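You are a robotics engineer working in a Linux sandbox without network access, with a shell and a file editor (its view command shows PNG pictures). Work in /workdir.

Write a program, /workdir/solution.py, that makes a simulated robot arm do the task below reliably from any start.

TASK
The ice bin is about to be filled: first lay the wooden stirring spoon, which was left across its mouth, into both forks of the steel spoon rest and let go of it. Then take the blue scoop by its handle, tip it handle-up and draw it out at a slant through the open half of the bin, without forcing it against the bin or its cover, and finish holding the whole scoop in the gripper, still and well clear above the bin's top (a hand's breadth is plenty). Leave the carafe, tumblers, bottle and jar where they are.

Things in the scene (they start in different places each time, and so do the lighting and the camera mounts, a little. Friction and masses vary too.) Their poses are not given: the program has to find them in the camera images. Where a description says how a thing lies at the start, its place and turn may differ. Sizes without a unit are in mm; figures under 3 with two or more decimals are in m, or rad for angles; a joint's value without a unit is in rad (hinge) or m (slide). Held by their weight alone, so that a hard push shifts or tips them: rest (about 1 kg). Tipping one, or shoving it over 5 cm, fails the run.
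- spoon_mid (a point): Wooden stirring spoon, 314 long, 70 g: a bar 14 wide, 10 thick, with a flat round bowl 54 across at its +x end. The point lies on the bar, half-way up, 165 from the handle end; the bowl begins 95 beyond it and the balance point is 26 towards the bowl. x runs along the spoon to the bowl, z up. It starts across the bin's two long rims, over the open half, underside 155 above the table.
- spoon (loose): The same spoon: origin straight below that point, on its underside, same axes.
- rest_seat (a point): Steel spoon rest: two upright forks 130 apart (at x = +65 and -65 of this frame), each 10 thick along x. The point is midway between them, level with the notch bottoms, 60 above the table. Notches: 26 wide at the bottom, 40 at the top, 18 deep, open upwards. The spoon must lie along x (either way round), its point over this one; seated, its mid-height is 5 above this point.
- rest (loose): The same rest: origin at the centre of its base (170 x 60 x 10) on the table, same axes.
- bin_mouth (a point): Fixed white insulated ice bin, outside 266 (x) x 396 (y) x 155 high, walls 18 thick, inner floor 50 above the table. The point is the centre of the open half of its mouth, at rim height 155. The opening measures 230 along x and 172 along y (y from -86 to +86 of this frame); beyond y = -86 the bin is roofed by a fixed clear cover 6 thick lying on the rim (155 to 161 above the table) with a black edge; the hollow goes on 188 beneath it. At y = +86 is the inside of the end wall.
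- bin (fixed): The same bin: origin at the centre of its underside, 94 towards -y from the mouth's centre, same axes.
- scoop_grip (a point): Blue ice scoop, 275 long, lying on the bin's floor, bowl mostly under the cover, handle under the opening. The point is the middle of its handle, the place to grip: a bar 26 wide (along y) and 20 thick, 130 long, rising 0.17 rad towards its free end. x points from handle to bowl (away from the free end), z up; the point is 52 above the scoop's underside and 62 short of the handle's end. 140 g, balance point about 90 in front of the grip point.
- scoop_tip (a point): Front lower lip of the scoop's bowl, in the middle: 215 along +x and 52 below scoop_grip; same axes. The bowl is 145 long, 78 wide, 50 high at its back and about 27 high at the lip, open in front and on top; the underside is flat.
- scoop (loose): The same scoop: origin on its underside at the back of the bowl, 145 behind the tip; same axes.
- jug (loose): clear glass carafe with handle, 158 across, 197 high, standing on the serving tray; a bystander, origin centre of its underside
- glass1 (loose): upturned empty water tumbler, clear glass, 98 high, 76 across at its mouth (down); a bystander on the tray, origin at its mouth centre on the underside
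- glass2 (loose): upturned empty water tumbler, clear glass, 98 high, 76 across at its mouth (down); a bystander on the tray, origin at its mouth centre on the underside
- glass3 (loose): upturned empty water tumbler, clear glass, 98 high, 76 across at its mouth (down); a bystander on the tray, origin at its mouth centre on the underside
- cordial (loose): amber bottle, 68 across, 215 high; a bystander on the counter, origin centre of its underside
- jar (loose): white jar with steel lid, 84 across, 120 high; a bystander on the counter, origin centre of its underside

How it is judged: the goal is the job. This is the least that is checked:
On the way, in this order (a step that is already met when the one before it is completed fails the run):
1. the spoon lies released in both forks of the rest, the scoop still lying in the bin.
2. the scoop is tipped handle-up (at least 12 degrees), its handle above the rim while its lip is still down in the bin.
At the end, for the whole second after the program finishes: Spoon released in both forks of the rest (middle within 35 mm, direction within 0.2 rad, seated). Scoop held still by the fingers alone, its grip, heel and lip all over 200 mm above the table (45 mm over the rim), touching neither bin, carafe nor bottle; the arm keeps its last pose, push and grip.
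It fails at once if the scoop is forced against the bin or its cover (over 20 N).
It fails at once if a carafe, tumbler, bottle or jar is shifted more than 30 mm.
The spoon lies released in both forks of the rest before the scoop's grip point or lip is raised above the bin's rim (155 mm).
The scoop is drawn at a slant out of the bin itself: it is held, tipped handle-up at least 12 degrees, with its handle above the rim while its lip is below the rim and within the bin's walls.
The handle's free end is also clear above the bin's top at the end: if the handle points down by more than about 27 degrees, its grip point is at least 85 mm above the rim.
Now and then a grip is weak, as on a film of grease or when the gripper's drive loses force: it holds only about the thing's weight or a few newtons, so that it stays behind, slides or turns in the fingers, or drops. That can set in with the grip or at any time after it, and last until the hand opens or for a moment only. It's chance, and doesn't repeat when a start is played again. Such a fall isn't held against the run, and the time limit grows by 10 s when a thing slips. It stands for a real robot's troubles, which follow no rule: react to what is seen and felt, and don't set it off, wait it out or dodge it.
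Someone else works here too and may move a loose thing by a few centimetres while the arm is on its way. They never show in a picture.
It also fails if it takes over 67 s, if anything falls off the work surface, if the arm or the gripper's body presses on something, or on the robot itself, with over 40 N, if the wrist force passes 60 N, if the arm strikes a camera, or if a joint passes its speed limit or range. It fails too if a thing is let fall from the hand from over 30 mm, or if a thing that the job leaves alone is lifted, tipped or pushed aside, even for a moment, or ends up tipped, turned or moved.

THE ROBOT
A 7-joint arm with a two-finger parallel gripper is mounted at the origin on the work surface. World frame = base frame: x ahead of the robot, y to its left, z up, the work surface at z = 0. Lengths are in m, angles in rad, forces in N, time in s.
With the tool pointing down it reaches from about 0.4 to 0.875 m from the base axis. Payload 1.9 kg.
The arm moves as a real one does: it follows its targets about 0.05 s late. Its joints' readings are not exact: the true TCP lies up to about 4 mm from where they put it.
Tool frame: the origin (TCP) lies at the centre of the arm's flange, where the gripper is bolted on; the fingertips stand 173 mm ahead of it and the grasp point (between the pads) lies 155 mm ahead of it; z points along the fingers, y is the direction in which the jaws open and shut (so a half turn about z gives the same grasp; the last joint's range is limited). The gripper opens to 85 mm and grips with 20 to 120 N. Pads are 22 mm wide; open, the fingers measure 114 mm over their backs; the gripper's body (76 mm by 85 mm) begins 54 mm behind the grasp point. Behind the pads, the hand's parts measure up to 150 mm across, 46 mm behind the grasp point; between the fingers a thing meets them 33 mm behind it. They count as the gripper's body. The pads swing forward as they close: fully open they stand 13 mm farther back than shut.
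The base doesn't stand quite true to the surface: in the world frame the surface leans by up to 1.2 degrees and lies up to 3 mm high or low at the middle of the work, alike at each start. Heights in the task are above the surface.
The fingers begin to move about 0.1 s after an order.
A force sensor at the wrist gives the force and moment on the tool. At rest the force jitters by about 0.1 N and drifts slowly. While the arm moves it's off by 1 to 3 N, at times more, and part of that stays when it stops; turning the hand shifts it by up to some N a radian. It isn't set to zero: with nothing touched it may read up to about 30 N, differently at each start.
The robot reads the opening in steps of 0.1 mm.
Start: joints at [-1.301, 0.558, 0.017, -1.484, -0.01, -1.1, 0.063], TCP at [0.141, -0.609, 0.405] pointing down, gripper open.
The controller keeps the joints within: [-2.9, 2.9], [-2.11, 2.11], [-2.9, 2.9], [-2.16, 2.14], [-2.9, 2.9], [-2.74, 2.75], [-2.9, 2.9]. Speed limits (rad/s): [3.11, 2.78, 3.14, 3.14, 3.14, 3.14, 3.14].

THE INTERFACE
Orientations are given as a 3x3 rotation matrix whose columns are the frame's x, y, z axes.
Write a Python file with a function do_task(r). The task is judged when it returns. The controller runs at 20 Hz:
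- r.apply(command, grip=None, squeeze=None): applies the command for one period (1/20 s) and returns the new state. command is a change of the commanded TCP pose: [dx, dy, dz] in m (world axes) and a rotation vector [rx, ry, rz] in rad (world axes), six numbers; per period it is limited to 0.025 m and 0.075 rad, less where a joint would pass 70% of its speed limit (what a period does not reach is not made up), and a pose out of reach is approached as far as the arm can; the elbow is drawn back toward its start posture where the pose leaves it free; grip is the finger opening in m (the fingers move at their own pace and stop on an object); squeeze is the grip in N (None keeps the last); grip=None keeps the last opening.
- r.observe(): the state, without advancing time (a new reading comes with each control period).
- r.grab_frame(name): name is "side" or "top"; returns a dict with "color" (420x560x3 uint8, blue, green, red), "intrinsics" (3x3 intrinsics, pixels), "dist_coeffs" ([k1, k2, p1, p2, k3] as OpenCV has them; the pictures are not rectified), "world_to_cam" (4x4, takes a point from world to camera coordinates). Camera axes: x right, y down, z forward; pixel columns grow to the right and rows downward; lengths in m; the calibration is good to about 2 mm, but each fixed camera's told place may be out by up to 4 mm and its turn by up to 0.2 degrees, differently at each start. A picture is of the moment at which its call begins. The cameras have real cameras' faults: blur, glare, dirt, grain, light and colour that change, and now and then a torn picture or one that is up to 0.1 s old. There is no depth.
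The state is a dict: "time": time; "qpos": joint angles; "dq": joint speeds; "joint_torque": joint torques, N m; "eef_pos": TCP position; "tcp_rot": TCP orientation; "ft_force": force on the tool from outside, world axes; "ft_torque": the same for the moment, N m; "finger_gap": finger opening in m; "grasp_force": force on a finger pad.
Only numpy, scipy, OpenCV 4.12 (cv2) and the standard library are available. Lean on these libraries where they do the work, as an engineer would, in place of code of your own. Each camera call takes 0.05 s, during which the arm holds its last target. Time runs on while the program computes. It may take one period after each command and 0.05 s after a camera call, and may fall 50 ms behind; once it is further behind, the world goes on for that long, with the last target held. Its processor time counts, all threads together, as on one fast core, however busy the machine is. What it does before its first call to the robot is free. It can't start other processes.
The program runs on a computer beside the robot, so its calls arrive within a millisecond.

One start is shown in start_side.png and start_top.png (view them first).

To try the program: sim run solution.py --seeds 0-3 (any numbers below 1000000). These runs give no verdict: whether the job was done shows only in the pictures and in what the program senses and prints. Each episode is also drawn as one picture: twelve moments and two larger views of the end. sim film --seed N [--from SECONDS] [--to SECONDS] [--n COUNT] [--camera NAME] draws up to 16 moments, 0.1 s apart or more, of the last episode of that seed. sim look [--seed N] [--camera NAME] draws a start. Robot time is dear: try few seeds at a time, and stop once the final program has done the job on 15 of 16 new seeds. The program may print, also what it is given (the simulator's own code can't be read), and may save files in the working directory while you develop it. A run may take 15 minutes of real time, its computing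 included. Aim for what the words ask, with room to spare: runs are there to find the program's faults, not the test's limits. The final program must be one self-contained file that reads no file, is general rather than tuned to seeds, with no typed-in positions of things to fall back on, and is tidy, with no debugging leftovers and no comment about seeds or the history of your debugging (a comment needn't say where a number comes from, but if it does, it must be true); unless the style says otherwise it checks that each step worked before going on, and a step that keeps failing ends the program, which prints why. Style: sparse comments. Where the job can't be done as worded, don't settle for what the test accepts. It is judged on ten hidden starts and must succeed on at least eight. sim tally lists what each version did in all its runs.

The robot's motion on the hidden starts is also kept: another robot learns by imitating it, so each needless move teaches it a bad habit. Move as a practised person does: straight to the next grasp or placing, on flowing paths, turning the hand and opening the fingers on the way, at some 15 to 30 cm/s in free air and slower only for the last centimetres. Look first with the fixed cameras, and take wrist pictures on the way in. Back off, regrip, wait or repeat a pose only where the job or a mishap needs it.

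View /workdir/start_side.png

View /workdir/start_top.png

```bash
cd /workdir; ls -la; sim --help; sim run --help; sim look --help; sim film --help; nproc; python3 -V
```

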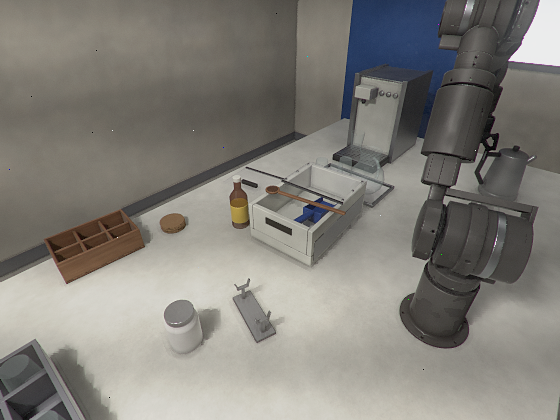

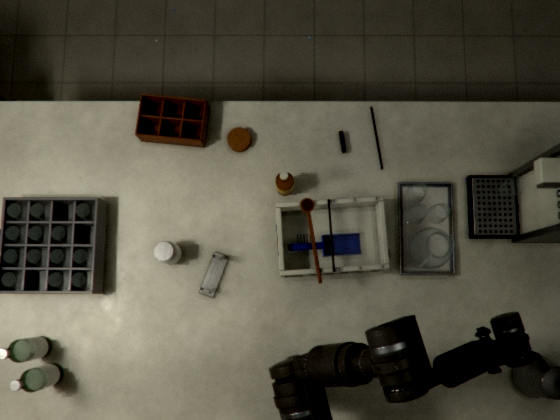

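```text
total 632
drwxr-xr-x  3 agent agent   4096 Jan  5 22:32 .
drwxr-xr-x 23 root  root    4096 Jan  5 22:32 ..
drwxr-xr-x  2 agent agent   4096 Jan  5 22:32 pics
-rw-r--r--  1 agent agent 319524 Jan  1  1970 start_side.png
-rw-r--r--  1 agent agent 309700 Jan  1  1970 start_top.png
usage: sim [-h] {run,look,film,tally} ...

positional arguments:
  {run,look,film,tally}

options:
  -h, --help            show this help message and exit
usage: sim run [-h] [--seeds SEEDS] [--film] program

positional arguments:
  program

options:
  -h, --help     show this help message and exit
  --seeds SEEDS
  --film
usage: sim look [-h] [--seed SEED] [--camera CAMERA]

options:
  -h, --help       show this help message and exit
  --seed SEED
  --camera CAMERA
usage: sim film [-h] [--seed SEED] [--from START] [--to STOP] [--n N]
                [--camera CAMERA]

options:
  -h, --help       show this help message and exit
  --seed SEED
  --from START
  --to STOP
  --n N
  --camera CAMERA
4
Python 3.13.15
```

```bash
cd /workdir; mkdir -p data; cat > probe.py <<'E'
import numpy as np, pickle, time, os
def do_task(r):
    s=r.observe(); print(s)
    fr={n:[r.grab_frame(n) for i in range(4)] for n in ("top","side")}
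    for n in fr:
        f=fr[n][0]; print(n,{k:v for k,v in f.items() if k!='color'}, np.linalg.inv(f['world_to_cam'])[:3,3])
    pickle.dump((s,fr),open('/workdir/data/p_%d.pkl'%time.time_ns(),'wb'))
E
sim run probe.py --seeds 0-1; ls data pics; sim look --seed 2
```

```text
seed 0: ran (1.7 s)
  peaks (forces smoothed over 0.04 s; joint_speed as a share of its limit): {'wrist_N': 0.02, 'joint_speed': 0.0}
  printed:
    {'time': 0.0, 'qpos': array([-1.30083725,  0.55885705,  0.01743825, -1.48481694, -0.01020973,
           -1.09967246,  0.06265231]), 'dq': array([-0.00243187, -0.00093117, -0.00181095, -0.0003708 ,  0.00106247,
            0.00388123,  0.00034779]), 'joint_torque': array([ 2.90906745e-01, -5.02286046e+01, -2.23990030e+00,  1.98181676e+01,
           -7.04028260e-01,  3.95664094e-03,  8.46337888e-03]), 'eef_pos': array([ 0.14058136, -0.60892797,  0.40381803]), 'tcp_rot': array([[ 2.24818799e-01, -9.74400535e-01, -3.25216458e-04],
           [-9.74399158e-01, -2.24819028e-01,  1.63892803e-03],
           [-1.67008720e-03, -5.15711878e-05, -9.99998604e-01]]), 'ft_force': array([  3.54106774,   6.67533749, -11.17285919]), 'ft_torque': array([ 0.22890204, -0.01529298,  0.06031189]), 'grasp_force': 0.0, 'finger_gap': 0.085436}
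    top {'intrinsics': array([[528.03333333,   0.        , 295.25      ],
           [  0.        , 528.03333333, 222.68333333],
           [  0.        ,   0.        ,   1.        ]]), 'dist_coeffs': array([-0.0103,  0.    ,  0.    ,  0.    ,  0.    ]), 'world_to_cam': array([[-5.90354367e-03, -9.99982568e-01, -1.11247966e-04,
            -5.21533334e-03],
           [-9.91522863e-01,  5.86804078e-03, -1.29799764e-01,
             5.90077236e-01],
           [ 1.29798154e-01, -6.55973674e-04, -9.91540221e-01,
             1.99568168e+00],
           [ 0.00000000e+00,  0.00000000e+00,  0.00000000e+00,
             1.00000000e+00]])} [ 0.32600848 -0.00736873  2.05538996]
    side {'intrinsics': array([[320.55625,   0.     , 281.67   ],
           [  0.     , 320.6525 , 203.83875],
           [  0.     ,   0.     ,   1.     ]]), 'dist_coeffs': array([-0.0326 ,  0.03686, -0.00016, -0.00024, -0.01284]), 'world_to_cam': array([[-0.75640007, -0.65383869,  0.01881237,  0.43236644],
           [-0.3776353 ,  0.41302681, -0.82873424,  0.3162866 ],
           [ 0.5340885 , -0.63395885, -0.55932607,  0.89509981],
           [ 0.        ,  0.        ,  0.        ,  1.        ]])} [-0.03157952  0.7195195   0.75463636]
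seed 1: ran (1.7 s)
  peaks (forces smoothed over 0.04 s; joint_speed as a share of its limit): {'wrist_N': 0.02, 'joint_speed': 0.0}
  printed:
    {'time': 0.0, 'qpos': array([-1.30080372,  0.55888778,  0.01739148, -1.48485032, -0.01020026,
           -1.09958376,  0.06258603]), 'dq': array([-2.08903022e-03, -6.04764167e-05,  2.66208490e-03,  1.65743269e-03,
            1.35676574e-03,  2.10161151e-03,  1.01948218e-03]), 'joint_torque': array([ 2.92144797e-01, -5.02193923e+01, -2.23547162e+00,  1.98291338e+01,
           -6.95822078e-01,  7.49480215e-03,  8.31913934e-03]), 'eef_pos': array([ 0.14058191, -0.60892927,  0.40378951]), 'tcp_rot': array([[ 2.24873491e-01, -9.74387912e-01, -3.33276241e-04],
           [-9.74386580e-01, -2.24873734e-01,  1.61136908e-03],
           [-1.64504363e-03, -3.76142937e-05, -9.99998646e-01]]), 'ft_force': array([ 0.95798824, -6.45690626, -2.8835851 ]), 'ft_torque': array([ 0.0205852 , -0.02095746,  0.02632445]), 'grasp_force': 0.0, 'finger_gap': 0.085436}
    top {'intrinsics': array([[528.03333333,   0.        , 295.25      ],
           [  0.        , 528.03333333, 222.68333333],
           [  0.        ,   0.        ,   1.        ]]), 'dist_coeffs': array([-0.0103,  0.    ,  0.    ,  0.    ,  0.    ]), 'world_to_cam': array([[-2.01006389e-02, -9.99787440e-01, -4.58684603e-03,
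             1.82211109e-02],
           [-9.90714680e-01,  2.05348245e-02, -1.34397709e-01,
             5.87494910e-01],
           [ 1.34463332e-01,  1.84277587e-03, -9.90916857e-01,
             2.01743128e+00],
           [ 0.00000000e+00,  0.00000000e+00,  0.00000000e+00,
             1.00000000e+00]])} [0.31113556 0.00243546 2.07814821]
    side {'intrinsics': array([[320.55625,   0.     , 281.67   ],
           [  0.     , 320.6525 , 203.83875],
           [  0.     ,   0.     ,   1.     ]]), 'dist_coeffs': array([-0.0326 ,  0.03686, -0.00016, -0.00024, -0.01284]), 'world_to_cam': array([[-0.77296037, -0.63429644, -0.01415218,  0.45177384],
           [-0.350948  ,  0.44603896, -0.82333757,  0.29436992],
           [ 0.52855252, -0.63144063, -0.56737551,  0.91661802],
           [ 0.        ,  0.        ,  0.        ,  1.        ]])} [-0.03196895  0.73404794  0.76882602]
2 run
data:
p_1799188389662383237.pkl
p_1799188389889467510.pkl

pics:
picture: /workdir/pics/look_1.png
```

View /workdir/pics/look_1.png

```bash
cd /workdir; sed -i '/print(/d; s/    fr={/    s=r.observe()\n    fr={/; /for n in fr:/d' probe.py; cat probe.py; sim run probe.py --seeds 2-15 | grep -c ran; sim tally; cat > common.py <<'E'
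import pickle,glob,numpy as np,cv2
D=[pickle.load(open(f,'rb')) for f in sorted(glob.glob('/workdir/data/p_*.pkl'))]
def tile(ims,c):
    ims=list(ims)
    while len(ims)%c: ims.append(np.zeros_like(ims[0]))
    return np.vstack([np.hstack(ims[i:i+c]) for i in range(0,len(ims),c)])
E
python3 -c "
from common import *
cv2.imwrite('pics/t.png',tile([cv2.resize(d[1]['top'][0]['color'][120:360,120:480],None,fx=1.4,fy=1.4) for d in D],4))
cv2.imwrite('pics/s.png',tile([cv2.resize(d[1]['side'][0]['color'][130:400,110:440],None,fx=1.5,fy=1.5) for d in D],4))
"
```

View /workdir/pics/t.png

View /workdir/pics/s.png

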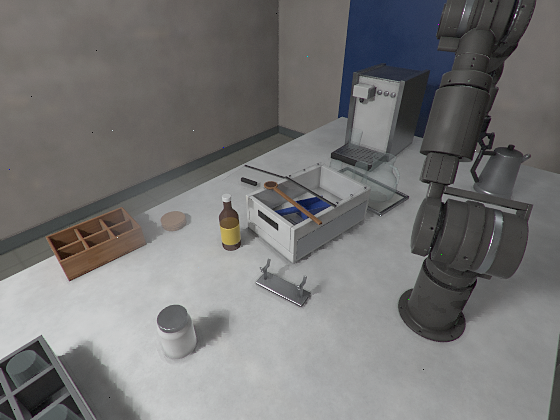

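```text
import numpy as np, pickle, time, os
def do_task(r):
    s=r.observe()
    fr={n:[r.grab_frame(n) for i in range(4)] for n in ("top","side")}
    pickle.dump((s,fr),open('/workdir/data/p_%d.pkl'%time.time_ns(),'wb'))
14
version 1, probe.py: 2 runs, on seeds 0-1; peak wrist force 0 N, highest fall 0 mm, largest shift of a thing to be left alone 0 mm
version 2, probe.py: 14 runs, on seeds 2-15; peak wrist force 0 N, highest fall 0 mm, largest shift of a thing to be left alone 0 mm
The program as it stands hasn't run.
```

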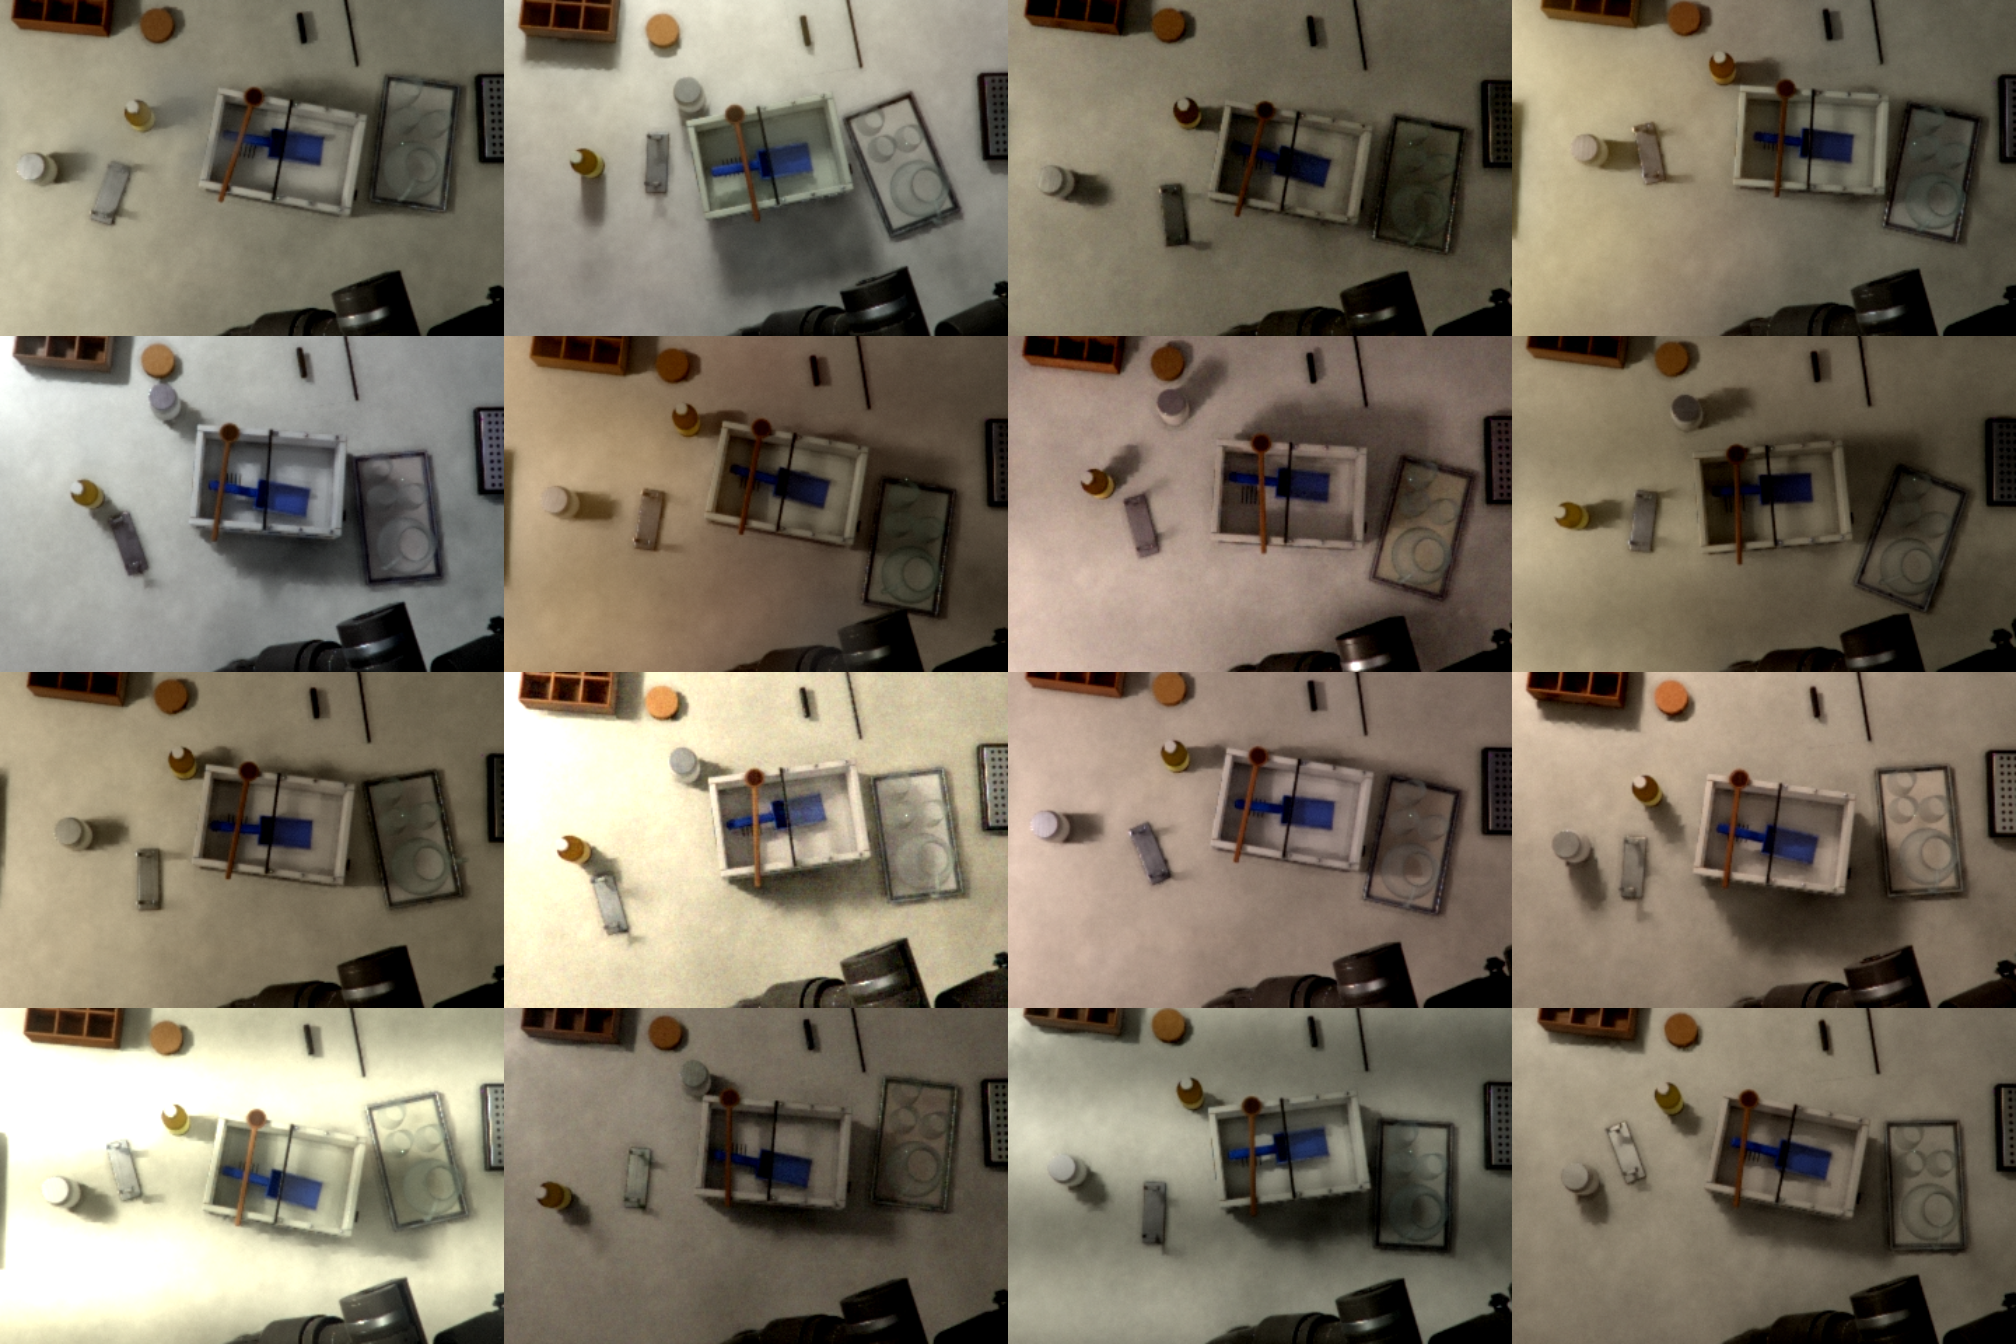

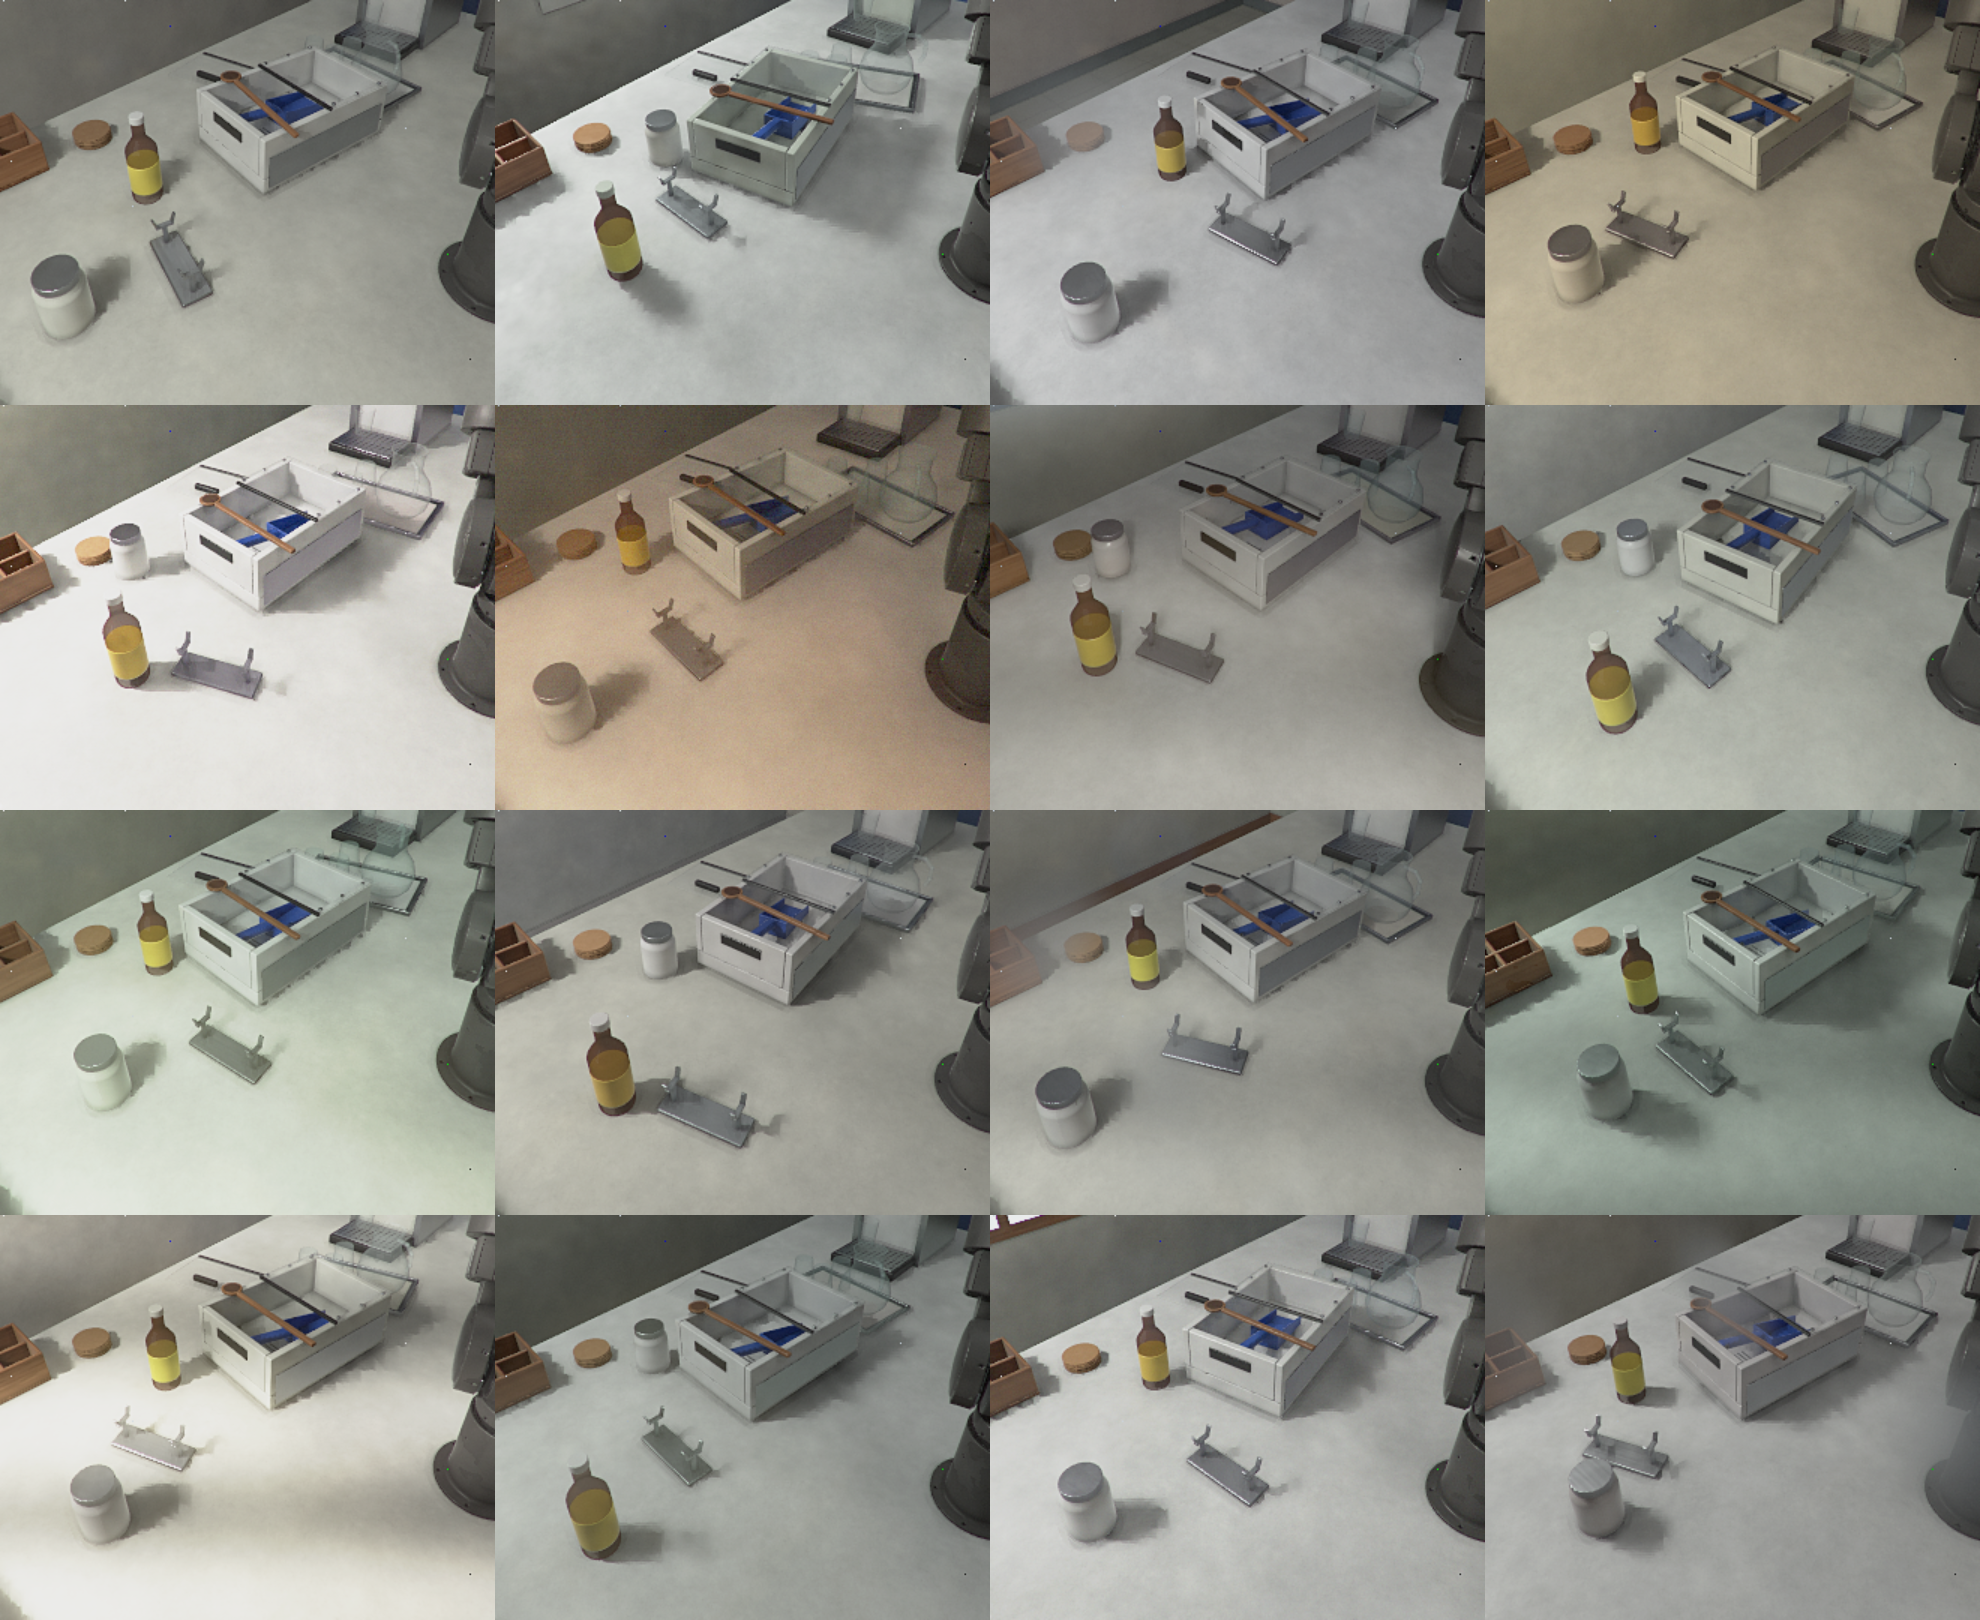

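```bash
cd /workdir; python3 -c "
from common import *
av=lambda fs:np.mean([f['color'] for f in fs],0).astype(np.uint8)
o=[]
for i in (1,10):
  d=D[i][1]
  o.append(cv2.resize(av(d['top'])[165:290,195:395],None,fx=5,fy=5,interpolation=cv2.INTER_CUBIC))
  o.append(cv2.resize(av(d['side'])[155:311,170:420],(1000,625),interpolation=cv2.INTER_CUBIC))
cv2.imwrite('pics/t.png',tile(o,2))
for d in D:
  print([[round(float(np.abs(f['color'].astype(float)-d[1][n][0]['color']).mean()),1) for f in d[1][n][1:]] for n in ('top','side')])
"
```

View /workdir/pics/t.png

```text
[[2.0, 2.0, 1.9], [1.2, 1.2, 1.2]]
[[2.0, 2.0, 2.0], [3.0, 2.3, 1.5]]
[[4.3, 3.7, 3.0], [1.2, 1.2, 1.2]]
[[2.1, 2.1, 2.1], [1.7, 1.7, 1.7]]
[[1.9, 1.9, 1.9], [2.2, 2.2, 2.2]]
[[6.2, 5.0, 2.8], [6.1, 5.9, 5.6]]
[[5.6, 4.6, 3.2], [6.8, 4.9, 2.6]]
[[8.9, 6.6, 3.5], [1.3, 1.3, 1.3]]
[[2.2, 2.1, 2.0], [2.9, 2.3, 1.5]]
[[4.5, 4.5, 4.5], [1.6, 1.5, 1.2]]
[[2.1, 2.1, 2.1], [8.3, 5.8, 3.0]]
[[2.1, 2.1, 2.1], [9.1, 7.2, 3.4]]
[[28.5, 21.4, 10.0], [23.1, 16.1, 7.5]]
[[2.9, 2.8, 2.9], [1.3, 1.3, 1.3]]
[[19.3, 14.5, 6.7], [2.1, 2.0, 1.8]]
[[2.0, 2.0, 2.0], [2.6, 2.0, 1.4]]
```

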